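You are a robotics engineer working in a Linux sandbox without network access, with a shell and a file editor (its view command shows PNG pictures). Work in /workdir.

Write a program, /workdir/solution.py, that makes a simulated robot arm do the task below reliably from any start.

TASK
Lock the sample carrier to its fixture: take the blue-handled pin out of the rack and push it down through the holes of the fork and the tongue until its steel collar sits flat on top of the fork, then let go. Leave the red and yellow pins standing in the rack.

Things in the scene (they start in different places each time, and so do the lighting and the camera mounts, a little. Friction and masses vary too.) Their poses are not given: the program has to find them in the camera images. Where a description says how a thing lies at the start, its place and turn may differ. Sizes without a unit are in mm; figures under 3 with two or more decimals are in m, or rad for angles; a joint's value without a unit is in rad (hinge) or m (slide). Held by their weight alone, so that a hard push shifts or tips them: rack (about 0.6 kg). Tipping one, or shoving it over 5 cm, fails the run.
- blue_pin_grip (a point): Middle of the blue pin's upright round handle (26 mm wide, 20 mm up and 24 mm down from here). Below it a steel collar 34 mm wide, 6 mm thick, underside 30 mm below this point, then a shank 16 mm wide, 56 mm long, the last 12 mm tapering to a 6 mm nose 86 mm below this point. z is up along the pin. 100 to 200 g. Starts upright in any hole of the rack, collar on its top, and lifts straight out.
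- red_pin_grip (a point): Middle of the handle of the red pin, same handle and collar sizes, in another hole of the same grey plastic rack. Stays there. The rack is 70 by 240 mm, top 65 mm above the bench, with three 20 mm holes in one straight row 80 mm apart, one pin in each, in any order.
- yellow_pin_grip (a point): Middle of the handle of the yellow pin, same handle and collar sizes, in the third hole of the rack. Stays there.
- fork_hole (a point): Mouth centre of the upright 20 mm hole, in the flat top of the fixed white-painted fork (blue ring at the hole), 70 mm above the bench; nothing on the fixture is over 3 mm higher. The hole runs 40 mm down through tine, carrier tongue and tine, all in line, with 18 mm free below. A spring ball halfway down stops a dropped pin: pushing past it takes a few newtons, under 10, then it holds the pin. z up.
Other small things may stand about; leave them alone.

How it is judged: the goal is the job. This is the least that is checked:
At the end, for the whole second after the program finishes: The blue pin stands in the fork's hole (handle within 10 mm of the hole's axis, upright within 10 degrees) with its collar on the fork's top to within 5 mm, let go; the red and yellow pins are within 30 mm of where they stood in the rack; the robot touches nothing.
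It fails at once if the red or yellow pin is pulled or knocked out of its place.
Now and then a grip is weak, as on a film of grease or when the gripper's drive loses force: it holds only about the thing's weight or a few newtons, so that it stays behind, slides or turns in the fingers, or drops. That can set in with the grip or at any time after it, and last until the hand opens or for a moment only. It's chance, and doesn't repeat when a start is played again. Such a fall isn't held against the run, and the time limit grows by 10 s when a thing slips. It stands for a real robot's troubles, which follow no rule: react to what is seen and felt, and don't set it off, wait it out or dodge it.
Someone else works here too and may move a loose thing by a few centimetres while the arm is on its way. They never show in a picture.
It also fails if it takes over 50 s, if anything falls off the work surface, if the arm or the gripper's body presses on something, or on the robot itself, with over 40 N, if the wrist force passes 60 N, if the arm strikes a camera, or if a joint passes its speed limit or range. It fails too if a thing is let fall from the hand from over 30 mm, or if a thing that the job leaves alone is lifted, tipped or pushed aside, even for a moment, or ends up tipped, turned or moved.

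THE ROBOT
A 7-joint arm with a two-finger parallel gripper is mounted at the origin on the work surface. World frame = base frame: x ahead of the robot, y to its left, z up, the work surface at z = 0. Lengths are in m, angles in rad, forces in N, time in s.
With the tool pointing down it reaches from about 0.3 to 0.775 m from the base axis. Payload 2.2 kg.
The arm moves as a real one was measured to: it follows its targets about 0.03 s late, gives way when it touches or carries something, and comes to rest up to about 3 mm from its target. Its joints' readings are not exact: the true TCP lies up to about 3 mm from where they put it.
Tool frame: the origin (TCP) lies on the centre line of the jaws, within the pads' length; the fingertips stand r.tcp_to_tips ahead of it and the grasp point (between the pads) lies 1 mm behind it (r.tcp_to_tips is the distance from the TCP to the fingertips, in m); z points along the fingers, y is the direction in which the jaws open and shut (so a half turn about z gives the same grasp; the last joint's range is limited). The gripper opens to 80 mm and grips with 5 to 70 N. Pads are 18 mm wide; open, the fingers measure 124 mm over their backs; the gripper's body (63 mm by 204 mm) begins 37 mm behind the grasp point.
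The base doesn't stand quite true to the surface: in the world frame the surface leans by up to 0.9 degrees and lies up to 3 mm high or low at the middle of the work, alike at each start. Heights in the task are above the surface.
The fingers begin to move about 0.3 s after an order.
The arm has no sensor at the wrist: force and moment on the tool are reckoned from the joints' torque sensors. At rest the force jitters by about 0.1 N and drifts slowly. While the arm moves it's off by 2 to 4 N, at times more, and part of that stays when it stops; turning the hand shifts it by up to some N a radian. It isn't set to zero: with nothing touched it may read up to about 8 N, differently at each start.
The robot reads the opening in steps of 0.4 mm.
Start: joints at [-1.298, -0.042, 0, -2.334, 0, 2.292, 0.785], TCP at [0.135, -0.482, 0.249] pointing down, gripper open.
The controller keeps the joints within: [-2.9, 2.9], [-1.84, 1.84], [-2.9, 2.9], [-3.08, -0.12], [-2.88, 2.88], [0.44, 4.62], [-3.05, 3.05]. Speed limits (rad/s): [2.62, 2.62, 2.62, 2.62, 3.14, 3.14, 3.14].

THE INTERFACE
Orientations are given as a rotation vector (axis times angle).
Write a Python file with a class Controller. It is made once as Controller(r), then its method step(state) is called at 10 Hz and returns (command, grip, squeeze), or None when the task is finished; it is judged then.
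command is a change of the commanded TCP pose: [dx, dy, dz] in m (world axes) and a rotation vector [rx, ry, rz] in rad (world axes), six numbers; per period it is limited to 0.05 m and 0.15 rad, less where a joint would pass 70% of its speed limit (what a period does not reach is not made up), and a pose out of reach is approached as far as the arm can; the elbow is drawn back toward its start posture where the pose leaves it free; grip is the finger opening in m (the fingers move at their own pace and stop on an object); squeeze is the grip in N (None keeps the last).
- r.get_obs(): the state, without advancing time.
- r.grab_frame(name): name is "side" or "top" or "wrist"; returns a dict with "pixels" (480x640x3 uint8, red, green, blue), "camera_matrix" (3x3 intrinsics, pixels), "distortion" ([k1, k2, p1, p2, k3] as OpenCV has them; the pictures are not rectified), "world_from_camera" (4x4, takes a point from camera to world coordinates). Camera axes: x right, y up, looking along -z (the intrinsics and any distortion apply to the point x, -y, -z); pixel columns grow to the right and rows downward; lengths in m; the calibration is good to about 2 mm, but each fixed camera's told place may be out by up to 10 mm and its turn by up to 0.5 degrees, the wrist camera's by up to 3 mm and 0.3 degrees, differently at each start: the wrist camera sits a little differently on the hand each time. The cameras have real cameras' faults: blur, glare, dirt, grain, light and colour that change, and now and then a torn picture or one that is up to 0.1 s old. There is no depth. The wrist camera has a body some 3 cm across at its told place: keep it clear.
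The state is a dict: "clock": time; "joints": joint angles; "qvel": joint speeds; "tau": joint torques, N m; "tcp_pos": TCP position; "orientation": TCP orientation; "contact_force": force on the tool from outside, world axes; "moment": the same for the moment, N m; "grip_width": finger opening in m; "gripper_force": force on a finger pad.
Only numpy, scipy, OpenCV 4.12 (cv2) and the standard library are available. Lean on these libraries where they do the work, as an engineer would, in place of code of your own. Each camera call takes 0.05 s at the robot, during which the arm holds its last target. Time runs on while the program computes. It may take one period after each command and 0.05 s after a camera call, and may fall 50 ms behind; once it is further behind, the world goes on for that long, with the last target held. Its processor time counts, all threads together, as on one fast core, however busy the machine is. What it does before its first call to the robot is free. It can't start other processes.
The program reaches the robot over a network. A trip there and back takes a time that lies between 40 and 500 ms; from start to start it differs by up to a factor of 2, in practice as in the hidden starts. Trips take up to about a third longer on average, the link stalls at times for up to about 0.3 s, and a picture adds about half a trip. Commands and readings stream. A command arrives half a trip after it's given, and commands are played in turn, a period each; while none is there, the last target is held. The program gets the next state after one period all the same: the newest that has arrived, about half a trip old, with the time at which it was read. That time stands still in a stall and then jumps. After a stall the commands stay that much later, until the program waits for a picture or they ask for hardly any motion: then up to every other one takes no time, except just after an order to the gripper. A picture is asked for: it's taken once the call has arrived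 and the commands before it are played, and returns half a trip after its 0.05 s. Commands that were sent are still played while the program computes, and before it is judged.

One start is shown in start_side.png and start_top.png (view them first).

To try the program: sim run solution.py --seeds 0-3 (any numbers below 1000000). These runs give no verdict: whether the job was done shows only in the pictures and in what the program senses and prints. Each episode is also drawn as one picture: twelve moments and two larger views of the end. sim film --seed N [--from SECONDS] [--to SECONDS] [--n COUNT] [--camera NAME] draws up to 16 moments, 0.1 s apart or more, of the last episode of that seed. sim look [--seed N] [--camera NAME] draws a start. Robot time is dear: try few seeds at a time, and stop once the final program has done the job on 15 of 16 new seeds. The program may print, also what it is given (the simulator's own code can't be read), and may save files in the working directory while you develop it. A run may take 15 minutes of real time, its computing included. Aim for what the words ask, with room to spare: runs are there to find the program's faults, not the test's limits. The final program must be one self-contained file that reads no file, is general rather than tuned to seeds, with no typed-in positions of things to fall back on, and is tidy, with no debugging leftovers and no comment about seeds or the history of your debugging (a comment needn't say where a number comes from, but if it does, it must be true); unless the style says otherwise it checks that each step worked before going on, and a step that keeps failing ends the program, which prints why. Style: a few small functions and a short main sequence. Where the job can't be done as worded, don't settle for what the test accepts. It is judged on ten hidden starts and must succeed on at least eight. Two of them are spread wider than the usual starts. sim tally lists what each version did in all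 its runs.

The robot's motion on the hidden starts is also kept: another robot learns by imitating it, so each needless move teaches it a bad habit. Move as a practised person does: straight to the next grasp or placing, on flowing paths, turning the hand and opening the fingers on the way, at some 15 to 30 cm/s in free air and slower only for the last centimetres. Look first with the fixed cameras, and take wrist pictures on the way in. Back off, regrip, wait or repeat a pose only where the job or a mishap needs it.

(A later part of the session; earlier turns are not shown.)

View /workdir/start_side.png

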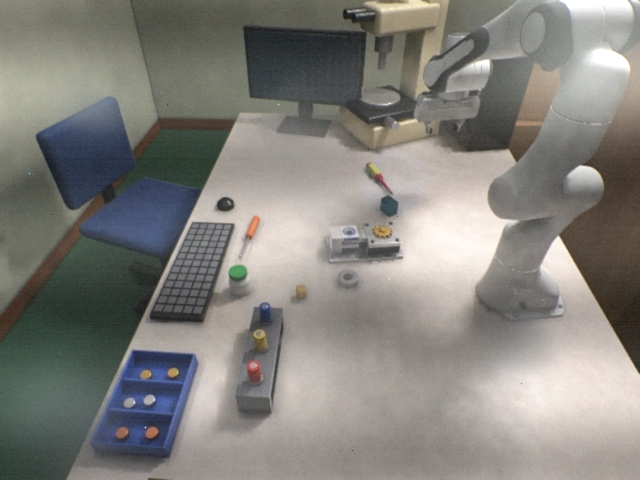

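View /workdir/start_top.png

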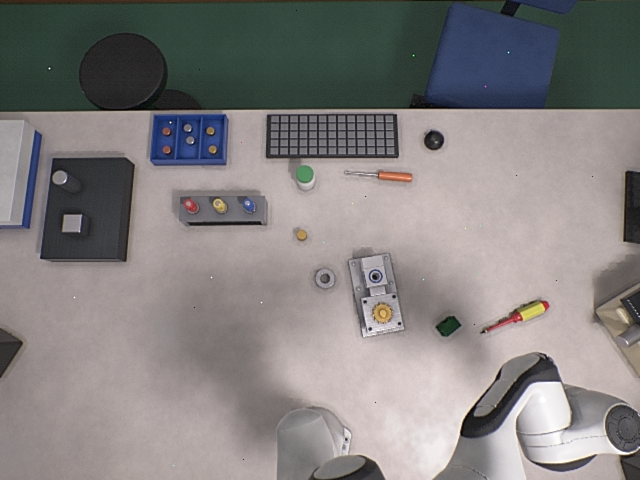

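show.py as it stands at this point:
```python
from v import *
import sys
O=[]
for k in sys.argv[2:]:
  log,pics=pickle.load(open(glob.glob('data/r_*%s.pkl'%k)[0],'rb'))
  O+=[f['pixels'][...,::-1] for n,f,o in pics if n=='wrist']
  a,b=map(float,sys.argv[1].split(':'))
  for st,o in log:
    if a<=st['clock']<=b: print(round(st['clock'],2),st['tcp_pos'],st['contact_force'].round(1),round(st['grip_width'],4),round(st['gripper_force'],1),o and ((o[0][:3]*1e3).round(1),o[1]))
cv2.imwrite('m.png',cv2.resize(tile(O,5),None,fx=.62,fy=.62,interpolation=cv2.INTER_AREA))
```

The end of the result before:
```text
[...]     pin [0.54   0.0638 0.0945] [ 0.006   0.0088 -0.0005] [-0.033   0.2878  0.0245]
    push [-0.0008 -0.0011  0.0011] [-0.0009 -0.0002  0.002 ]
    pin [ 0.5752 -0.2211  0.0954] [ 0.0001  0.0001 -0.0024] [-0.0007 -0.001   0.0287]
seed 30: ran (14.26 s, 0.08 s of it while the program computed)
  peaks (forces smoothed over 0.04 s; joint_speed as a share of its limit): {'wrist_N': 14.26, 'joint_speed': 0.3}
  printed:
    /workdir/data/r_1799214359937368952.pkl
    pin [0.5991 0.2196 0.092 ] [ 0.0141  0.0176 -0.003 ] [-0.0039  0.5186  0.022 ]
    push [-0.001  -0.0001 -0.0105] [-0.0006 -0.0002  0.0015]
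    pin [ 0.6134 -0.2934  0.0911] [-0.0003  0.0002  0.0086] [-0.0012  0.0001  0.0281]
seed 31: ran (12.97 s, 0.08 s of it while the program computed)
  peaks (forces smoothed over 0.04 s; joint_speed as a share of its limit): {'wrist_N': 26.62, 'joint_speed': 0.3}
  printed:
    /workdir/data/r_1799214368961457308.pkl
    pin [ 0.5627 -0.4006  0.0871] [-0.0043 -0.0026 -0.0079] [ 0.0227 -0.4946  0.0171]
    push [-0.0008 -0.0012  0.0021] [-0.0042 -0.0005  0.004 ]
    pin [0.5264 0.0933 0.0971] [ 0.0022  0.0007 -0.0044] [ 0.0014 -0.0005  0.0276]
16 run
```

```bash
cd /workdir; python3 show.py 8:12 559681; echo; python3 show.py 2.5:5 457308;echo; python3 show.py 7.5:12 457308; echo; python3 show.py 3.5:8 554116; python3 show.py 0:-1 559681 457308 559872 554116
```

View /workdir/m.png

```text
8.13 [ 0.6178 -0.2025  0.1897] [-0.7  1.1 -0.5] 0.0253 50.0 (array([-1. , -0.6, -4.4]), 0.0)
8.24 [ 0.6176 -0.2025  0.1894] [-0.2  1.2 -0.2] 0.0253 50.0 (array([-1.5, -0.9, -7. ]), 0.0)
8.34 [ 0.6165 -0.2029  0.1867] [-0.5  1.1 -0.1] 0.0253 50.0 (array([-1.7, -1.1, -8.9]), 0.0)
8.43 [ 0.615  -0.2038  0.1802] [-0.8  0.6 -0.2] 0.0253 50.0 (array([-1.4, -0.9, -9. ]), 0.0)
8.53 [ 0.6134 -0.2049  0.1713] [-0.2  0.8 -0.4] 0.0253 50.0 (array([-0.7, -0.5, -7.6]), 0.0)
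8.63 [ 0.6117 -0.206   0.1608] [-1.   0.  -1.2] 0.0253 50.0 (array([-0.2, -0.1, -6.4]), 0.0)
8.74 [ 0.6108 -0.2066  0.1523] [-1.4 -0.1 -1.6] 0.0253 50.0 (array([ 0.,  0., -6.]), 0.0)
8.84 [ 0.6106 -0.2066  0.1462] [-0.9 -0.2 -0.9] 0.0253 50.0 (array([ 0.,  0., -6.]), 0.0)
8.94 [ 0.6107 -0.2064  0.1405] [-0.8  0.8 -0.9] 0.0253 50.0 (array([ 0.,  0., -6.]), 0.0)
9.03 [ 0.6107 -0.2064  0.1351] [-1.4  1.6 -1.2] 0.0253 50.0 (array([ 0.,  0., -6.]), 0.0)
9.13 [ 0.6107 -0.2066  0.1289] [-1.5  0.4 -0.1] 0.0253 50.0 (array([ 0.,  0., -6.]), 0.0)
9.23 [ 0.6105 -0.2079  0.1236] [-0.3 -0.3  0.5] 0.0253 50.0 (array([ 0.,  0., -6.]), 0.0)
9.33 [ 0.6103 -0.2083  0.1188] [-1.2 -1.3  0.7] 0.0253 50.0 (array([ 0. ,  0. , -5.6]), 0.0)
9.44 [ 0.61   -0.208   0.1119] [-1.6 -1.5  0.4] 0.0253 50.0 (array([ 0. ,  0. , -4.8]), 0.0)
9.53 [ 0.61   -0.2081  0.1055] [-2.1 -1.4  0.3] 0.0253 50.0 (array([ 0. ,  0. , -3.8]), 0.0)
9.64 [ 0.6099 -0.2081  0.0999] [-1.8 -1.6 -0.1] 0.0253 50.0 (array([ 0. ,  0. , -2.8]), 0.0)
9.74 [ 0.6098 -0.2081  0.0965] [-1.7 -0.6 -0. ] 0.0253 50.0 (array([ 0. ,  0. , -2.1]), 0.0)
9.83 [ 0.6097 -0.2081  0.0939] [-6.9 -2.3 12.1] 0.0253 50.0 (array([0. , 0. , 1.3]), 0.052)
9.83 [ 0.6097 -0.2081  0.0939] [-6.9 -2.3 12.1] 0.0253 50.0 (array([0. , 0. , 1.3]), 0.052)
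9.83 [ 0.6097 -0.2081  0.0939] [-6.9 -2.3 12.1] 0.0253 50.0 (array([0. , 0. , 1.3]), 0.052)
10.14 [ 0.61   -0.2084  0.0938] [-3.7 -0.7  4.2] 0.0253 50.0 (array([0., 0., 0.]), 0.052)
10.24 [ 0.6101 -0.2084  0.0939] [-3.9 -0.8  3. ] 0.0253 50.0 (array([0., 0., 0.]), 0.052)
10.33 [ 0.6101 -0.2084  0.0939] [-3.8 -0.5  1.5] 0.0253 50.0 (array([0., 0., 0.]), 0.052)
10.43 [ 0.6102 -0.2083  0.094 ] [-3.  -0.6 -0.6] 0.0253 26.8 (array([0., 0., 0.]), 0.052)
10.54 [ 0.6112 -0.2069  0.0944] [-1.1  0.4 -0.2] 0.0328 0.0 (array([0. , 0. , 2.5]), 0.052)
10.57 [ 0.6116 -0.2065  0.0945] [-1.   0.7 -0.5] 0.0359 0.0 (array([0. , 0. , 7.5]), 0.052)
10.73 [ 0.6116 -0.2067  0.0946] [-0.9  0.7 -0.4] 0.0502 0.0 (array([ 0. ,  0. , 12.5]), 0.052)
10.83 [ 0.6115 -0.2069  0.0946] [-0.9  0.5 -0.2] 0.0517 0.0 (array([-0.3, -0.2, 15.6]), 0.052)
10.94 [ 0.6118 -0.2068  0.0957] [-0.9  0.8 -1.5] 0.0521 0.0 (array([-0.6, -0.3, 13.6]), 0.052)
11.03 [ 0.6121 -0.207   0.1008] [-1.7  0.7 -1.2] 0.0521 0.0 (array([-0.6, -0.3,  8.6]), 0.052)
11.14 [ 0.6126 -0.2071  0.1144] [-1.   0.6 -1.3] 0.0521 0.0 (array([-0.6, -0.3,  3.6]), 0.052)
11.24 [ 0.6125 -0.2071  0.1314] [-0.6  1.3 -0.4] 0.0521 0.0 (array([-0.3, -0.2,  0.6]), 0.052)
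11.33 [ 0.6117 -0.2072  0.1459] [-0.4  1.5 -0.6] 0.0521 0.0 None

2.52 [ 0.5667 -0.399   0.1584] [-1.3 -1.5  0.3] 0.0521 0.0 (array([ 0. ,  0. , -0.9]), 0.052)
2.62 [ 0.5667 -0.3988  0.1555] [-1.5 -2.1  0.4] 0.0521 0.0 (array([-0.2, -0.1, -1.5]), 0.052)
2.86 [ 0.5671 -0.3984  0.155 ] [-0.9 -1.8  1.2] 0.0521 0.0 (array([-0.7, -0.4, -4.4]), 0.052)
2.96 [ 0.5664 -0.3988  0.1542] [-1.1 -2.   1.6] 0.0521 0.0 (array([-1. , -0.5, -7.4]), 0.052)
3.05 [ 0.5657 -0.3989  0.1505] [-0.7 -1.3  1.6] 0.0521 0.0 (array([ -1.1,  -0.6, -10.4]), 0.052)
3.16 [ 0.5646 -0.3992  0.1413] [-1.7 -0.7  2.9] 0.0521 0.0 (array([ -0.9,  -0.4, -11.9]), 0.052)
3.26 [ 0.5633 -0.3999  0.13  ] [-1.5 -1.2  1.2] 0.0521 0.0 (array([ -0.4,  -0.2, -11.5]), 0.052)
3.36 [ 0.5623 -0.4005  0.1179] [-0.1 -2.2  0.1] 0.0521 0.0 (array([-0.1, -0. , -9.6]), 0.0)
3.45 [ 0.5621 -0.4006  0.1079] [-0.4 -1.3  2.4] 0.0521 0.0 (array([ 0. ,  0. , -6.6]), 0.0)
3.56 [ 0.5619 -0.4003  0.0975] [-0.4 -0.7 -0.2] 0.0521 0.0 (array([ 0. ,  0. , -3.6]), 0.0)
3.66 [ 0.5618 -0.4001  0.0905] [-0.3 -0.9  0.2] 0.0521 0.0 (array([ 0.,  0., -1.]), 0.0)
3.76 [ 0.5618 -0.4003  0.0874] [-0.2 -1.1  0.2] 0.051 0.0 (array([0., 0., 0.]), 0.0)
3.86 [ 0.562  -0.4004  0.0871] [ 0.  -1.2  0.9] 0.0427 0.0 (array([0., 0., 0.]), 0.0)
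3.96 [ 0.5623 -0.4005  0.0874] [-0.3 -1.4  0.8] 0.0332 0.0 (array([0., 0., 0.]), 0.0)
4.06 [ 0.5626 -0.4004  0.0875] [ 1.2 -1.7 -0.3] 0.0253 50.0 (array([0. , 0. , 2.5]), 0.0)
4.16 [ 0.5626 -0.4004  0.0874] [ 0.  -1.2  0.9] 0.0253 50.0 (array([0. , 0. , 7.5]), 0.0)
4.26 [ 0.5627 -0.4007  0.0879] [ 0.2 -1.3 -2.1] 0.0253 50.0 (array([ 0. ,  0. , 12.5]), 0.0)
4.36 [ 0.5632 -0.4014  0.0935] [-0.2 -1.6 -3.5] 0.0253 50.0 (array([ 0. ,  0. , 17.5]), 0.0)
4.45 [ 0.5637 -0.4017  0.1064] [-0.9 -1.7 -3. ] 0.0253 50.0 (array([ 0.,  0., 20.]), 0.0)
4.55 [ 0.5639 -0.4017  0.1257] [-1.4 -1.7 -1.5] 0.0253 50.0 (array([ 0.,  0., 20.]), 0.0)
4.66 [ 0.5635 -0.4014  0.1481] [-0.6 -2.  -2.3] 0.0253 50.0 (array([ 0.,  0., 20.]), 0.0)
4.76 [ 0.5631 -0.4012  0.1681] [-1.2 -0.7 -2.3] 0.0253 50.0 (array([-0.1,  3.2, 17.8]), 0.0)
4.85 [ 0.5631 -0.4011  0.186 ] [-1.1 -1.5 -2.2] 0.0253 50.0 (array([-0.5, 10. , 13.1]), 0.0)
4.96 [ 0.563  -0.3985  0.2057] [-1.8 -2.  -1.3] 0.0253 50.0 (array([-0.8, 17.2,  8.1]), 0.0)

7.5 [0.5398 0.0933 0.1901] [-0.3 -1.1 -0.1] 0.0253 50.0 (array([-1.7,  0.1, -4.2]), 0.0)
7.6 [0.5393 0.0928 0.1893] [ 0.2 -0.9  0.4] 0.0253 50.0 (array([-2.4,  0.2, -6.6]), 0.0)
7.7 [0.5373 0.0931 0.1852] [ 1.  -0.8 -0.5] 0.0253 50.0 (array([-2.6,  0.2, -8.3]), 0.0)
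7.8 [0.5345 0.0936 0.1777] [ 0.3 -1.3  0.3] 0.0253 50.0 (array([-2.1,  0.1, -8.4]), 0.0)
7.9 [0.5318 0.0938 0.1687] [-0.6 -1.7 -0.7] 0.0253 50.0 (array([-1. ,  0.1, -7.2]), 0.0)
8.0 [0.5297 0.094  0.1601] [-0.7 -0.8 -1.3] 0.0253 50.0 (array([-0.2,  0. , -6.3]), 0.0)
8.1 [0.5288 0.0941 0.153 ] [-0.6 -0.2 -1.4] 0.0253 50.0 (array([ 0.,  0., -6.]), 0.0)
8.2 [0.5288 0.0941 0.1472] [-1.7 -0.1 -1.3] 0.0253 50.0 (array([ 0.,  0., -6.]), 0.0)
8.3 [0.5289 0.0941 0.1415] [-1.5 -0.8 -0.6] 0.0253 50.0 (array([ 0.,  0., -6.]), 0.0)
8.39 [0.5289 0.0941 0.1359] [-1.8 -1.7 -0.6] 0.0253 50.0 (array([ 0.,  0., -6.]), 0.0)
8.47 [0.5289 0.0941 0.1308] [-1.5 -1.9 -0.2] 0.0253 50.0 (array([ 0.,  0., -6.]), 0.0)
8.6 [0.5287 0.0932 0.1241] [-3.4 -2.3  3. ] 0.0253 50.0 (array([ 0.,  0., -6.]), 0.0)
8.7 [0.5285 0.0934 0.1187] [-2.3 -2.1  0.5] 0.0253 50.0 (array([ 0. ,  0. , -5.5]), 0.0)
8.8 [0.5284 0.0932 0.1117] [-2.7 -1.5  0.1] 0.0253 50.0 (array([ 0. ,  0. , -4.6]), 0.0)
8.89 [0.5283 0.0932 0.1061] [-2.8 -2.7  0.3] 0.0253 50.0 (array([ 0. ,  0. , -3.6]), 0.0)
8.89 [0.5283 0.0932 0.1061] [-2.8 -2.7  0.3] 0.0253 50.0 (array([0., 0., 0.]), 0.0)
8.89 [0.5283 0.0932 0.1061] [-2.8 -2.7  0.3] 0.0253 50.0 (array([0., 0., 0.]), 0.0)
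9.2 [0.5283 0.0932 0.1009] [-2.7 -2.6 -0.4] 0.0253 50.0 (array([ 0. ,  0. , -2.6]), 0.0)
9.3 [0.5283 0.0931 0.1   ] [-2.  -2.3  1.3] 0.0253 50.0 (array([ 0.,  0., -2.]), 0.0)
9.4 [0.5282 0.0932 0.0984] [-2.  -2.5  0.1] 0.0253 50.0 (array([ 0.,  0., -2.]), 0.0)
9.5 [0.5282 0.0932 0.0982] [-2.3 -2.2  0.4] 0.0253 50.0 (array([ 0.,  0., -2.]), 0.0)
9.6 [0.5283 0.093  0.0977] [-4.3 -1.7  4.7] 0.0253 50.0 (array([ 0.,  0., -2.]), 0.0)
9.7 [0.5283 0.0931 0.0976] [-5.5 -2.7  8.9] 0.0253 50.0 (array([ 0.,  0., -2.]), 0.0)
9.8 [0.5283 0.0931 0.0975] [-7.2 -3.1 13.3] 0.0253 50.0 (array([0., 0., 4.]), 0.052)
9.9 [0.5284 0.0931 0.0974] [-8.4 -3.1 17.7] 0.0253 50.0 (array([0. , 0. , 3.9]), 0.052)
10.0 [0.5285 0.0932 0.0973] [-10.1  -3.7  22.2] 0.0253 50.0 (array([0. , 0. , 3.9]), 0.052)
10.1 [0.5285 0.0932 0.0973] [-11.2  -3.6  25.2] 0.0253 50.0 (array([0., 0., 0.]), 0.052)
10.2 [0.5285 0.0932 0.0974] [-8.3 -3.3 16.2] 0.0253 50.0 (array([0., 0., 0.]), 0.052)
10.3 [0.5286 0.0932 0.0976] [-5.8 -2.7  7.7] 0.0253 50.0 (array([0., 0., 0.]), 0.052)
10.4 [0.5287 0.0932 0.0977] [-1.3 -1.4 -0.5] 0.0265 0.0 (array([0., 0., 0.]), 0.052)
10.5 [0.5293 0.0938 0.0982] [-1.2 -1.7 -0.3] 0.0344 0.0 (array([0. , 0. , 2.5]), 0.052)
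10.6 [0.5293 0.0941 0.0982] [-1.8 -1.5 -0.5] 0.0442 0.0 (array([0. , 0. , 7.5]), 0.052)
10.7 [0.5294 0.0939 0.0982] [-1.7 -1.6 -0.4] 0.051 0.0 (array([ 0. ,  0. , 12.5]), 0.052)
10.8 [0.5294 0.0938 0.0982] [-1.7 -1.5 -0.6] 0.0517 0.0 (array([-0.6, -0.2, 15.4]), 0.052)
10.9 [0.53   0.094  0.0992] [-1.7 -1.5 -1.7] 0.0521 0.0 (array([-1.3, -0.3, 13.3]), 0.052)
11.0 [0.5307 0.0941 0.1056] [-1.9 -0.8 -2.3] 0.0521 0.0 (array([-1.3, -0.3,  8.3]), 0.052)
11.1 [0.5311 0.094  0.1195] [-1.5 -1.  -1.2] 0.0521 0.0 (array([-1.3, -0.3,  3.3]), 0.052)
11.2 [0.5308 0.0939 0.1369] [-1.3 -1.7  0.4] 0.0521 0.0 (array([-0.6, -0.2,  0.4]), 0.052)
11.3 [0.5293 0.0937 0.1515] [-0.5 -1.2  0.1] 0.0521 0.0 None

3.55 [ 0.5156 -0.2997  0.1127] [-0.1 -0.5  0.6] 0.0521 0.0 (array([ 0. ,  0. , -6.9]), 0.0)
3.64 [ 0.5155 -0.2994  0.1028] [ 1.2 -0.7  1.1] 0.0521 0.0 (array([ 0. ,  0. , -3.9]), 0.0)
3.75 [ 0.5151 -0.2996  0.0939] [ 1.4 -1.9  1.1] 0.0521 0.0 (array([ 0. ,  0. , -1.2]), 0.0)
3.85 [ 0.5151 -0.2997  0.0893] [-0.2 -1.9  1.7] 0.0521 0.0 (array([0., 0., 0.]), 0.0)
3.95 [ 0.5153 -0.2998  0.0878] [-0.6 -1.7  2. ] 0.0458 0.0 (array([0., 0., 0.]), 0.0)
4.03 [ 0.5156 -0.2998  0.0879] [-0.8 -1.6  1.5] 0.0379 0.0 (array([0., 0., 0.]), 0.0)
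4.15 [ 0.5157 -0.2999  0.0879] [-0.4 -1.7  1.4] 0.0265 0.2 (array([0., 0., 0.]), 0.0)
4.24 [ 0.5158 -0.3     0.0879] [-0.8 -1.4  2.2] 0.0253 50.0 (array([0. , 0. , 2.5]), 0.0)
4.33 [ 0.5159 -0.3     0.0879] [-1.1 -1.3  3. ] 0.0253 50.0 (array([0. , 0. , 7.5]), 0.0)
4.45 [ 0.5161 -0.3001  0.0882] [-0.6 -1.6  0.2] 0.0257 5.0 (array([ 0. ,  0. , 12.5]), 0.0)
4.54 [ 0.5167 -0.3007  0.0917] [-0.  -1.3 -1.5] 0.0257 4.5 (array([ 0. ,  0. , 17.5]), 0.0)
4.64 [ 0.5172 -0.3013  0.1027] [-0.1 -2.6 -2.2] 0.0257 4.5 (array([ 0.,  0., 20.]), 0.0)
4.74 [ 0.5176 -0.3015  0.1201] [-0.3 -0.5 -1.6] 0.0249 4.2 (array([ 0.,  0., 20.]), 0.0)
4.83 [ 0.5177 -0.3012  0.1389] [ 1.6 -0.7 -0. ] 0.0071 0.0 (array([0., 0., 0.]), 0.052)
4.95 [ 0.517  -0.3006  0.163 ] [ 0.7 -0.7 -0.3] 0.0008 0.0 (array([0., 0., 0.]), 0.052)
5.05 [ 0.5161 -0.3001  0.1752] [-0.2 -1.2  3.2] 0.0004 0.0 (array([0. , 0. , 7.3]), 0.052)
5.15 [ 0.5152 -0.2996  0.1701] [ 0.1 -1.   0.5] 0.0004 0.0 (array([0., 0., 0.]), 0.052)
5.25 [ 0.5159 -0.3003  0.1671] [-0.4 -1.5 -1.6] 0.0004 0.0 (array([0., 0., 0.]), 0.052)
5.35 [ 0.517  -0.301   0.1749] [ 0.7 -1.1  1. ] 0.0067 0.0 (array([0., 0., 0.]), 0.052)
5.45 [ 0.5163 -0.3002  0.1777] [ 0.2 -0.7  0.8] 0.0162 0.0 (array([0., 0., 0.]), 0.052)
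5.55 [ 0.5157 -0.2998  0.1754] [ 0.1 -0.8  0.7] 0.0261 0.0 (array([0., 0., 0.]), 0.052)
5.65 [ 0.5158 -0.3002  0.1748] [ 0.5 -0.4  1.4] 0.0359 0.0 (array([ 0. , -0. , -3.5]), 0.052)
5.75 [ 0.5159 -0.3002  0.1749] [ 0.4 -0.4  0.7] 0.0462 0.0 (array([ 0.1, -0.1, -6.9]), 0.052)
5.84 [ 0.5159 -0.3001  0.1745] [ 0.5 -1.   1.2] 0.051 0.0 (array([ 0.1, -0.1, -6.9]), 0.052)
5.95 [ 0.5157 -0.2999  0.1699] [ 0.5 -0.8  1.9] 0.0517 0.0 (array([ 0.1, -0.1, -6.9]), 0.052)
6.04 [ 0.5157 -0.3     0.1616] [ 1.  -0.6  0. ] 0.0521 0.0 (array([ 0. , -0. , -3.5]), 0.052)
6.15 [ 0.516  -0.3003  0.1526] [ 0.9 -1.3  0.5] 0.0521 0.0 (array([ 0.1, -0.1, -1.5]), 0.052)
6.38 [ 0.5165 -0.3004  0.1468] [ 0.8 -0.5  2. ] 0.0521 0.0 (array([ 0.1, -0.2, -4.5]), 0.052)
6.38 [ 0.5165 -0.3004  0.1468] [ 0.8 -0.5  2. ] 0.0521 0.0 (array([ 0.2, -0.3, -7.5]), 0.052)
6.64 [ 0.5165 -0.3005  0.147 ] [ 0.5 -0.7  1.7] 0.0521 0.0 (array([  0.2,  -0.3, -10.5]), 0.052)
6.75 [ 0.5164 -0.3005  0.1469] [ 0.7 -0.5  2.1] 0.0521 0.0 (array([  0.1,  -0.2, -11.8]), 0.052)
6.85 [ 0.5162 -0.3005  0.145 ] [ 0.7 -0.8  2.2] 0.0521 0.0 (array([  0. ,  -0. , -10.1]), 0.0)
6.95 [ 0.5162 -0.3005  0.1381] [-0.2 -0.7  1.9] 0.0521 0.0 (array([ 0. ,  0. , -7.1]), 0.0)
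7.05 [ 0.5163 -0.3007  0.1273] [-0.6 -1.4  1.3] 0.0521 0.0 (array([ 0. ,  0. , -4.1]), 0.0)
7.15 [ 0.5162 -0.3008  0.115 ] [ 0.1 -1.2  1.1] 0.0521 0.0 (array([ 0. ,  0. , -1.3]), 0.0)
7.25 [ 0.5161 -0.3008  0.1035] [ 0.1 -1.5  0.4] 0.0521 0.0 (array([0., 0., 0.]), 0.0)
7.35 [ 0.5161 -0.3007  0.0951] [ 0.3 -0.6 -0.1] 0.0521 0.0 (array([0., 0., 0.]), 0.0)
7.45 [ 0.5163 -0.3009  0.0907] [ 0.7 -0.9  0.7] 0.0521 0.0 (array([0., 0., 0.]), 0.0)
7.55 [ 0.5164 -0.301   0.0891] [-0.1 -0.4  0.5] 0.0458 0.0 (array([0., 0., 0.]), 0.0)
7.65 [ 0.5166 -0.3011  0.0891] [ 0.  -0.3  0.5] 0.0363 0.0 (array([0., 0., 0.]), 0.0)
7.74 [ 0.5167 -0.3012  0.0893] [-0.1 -0.3  0.3] 0.0273 0.1 (array([0., 0., 0.]), 0.0)
7.85 [ 0.5168 -0.3012  0.0893] [-0.1 -0.1  0.7] 0.0253 50.0 (array([0. , 0. , 2.5]), 0.0)
7.94 [ 0.5168 -0.3012  0.0893] [-0.2 -0.3  0.9] 0.0253 50.0 (array([0. , 0. , 7.5]), 0.0)
```

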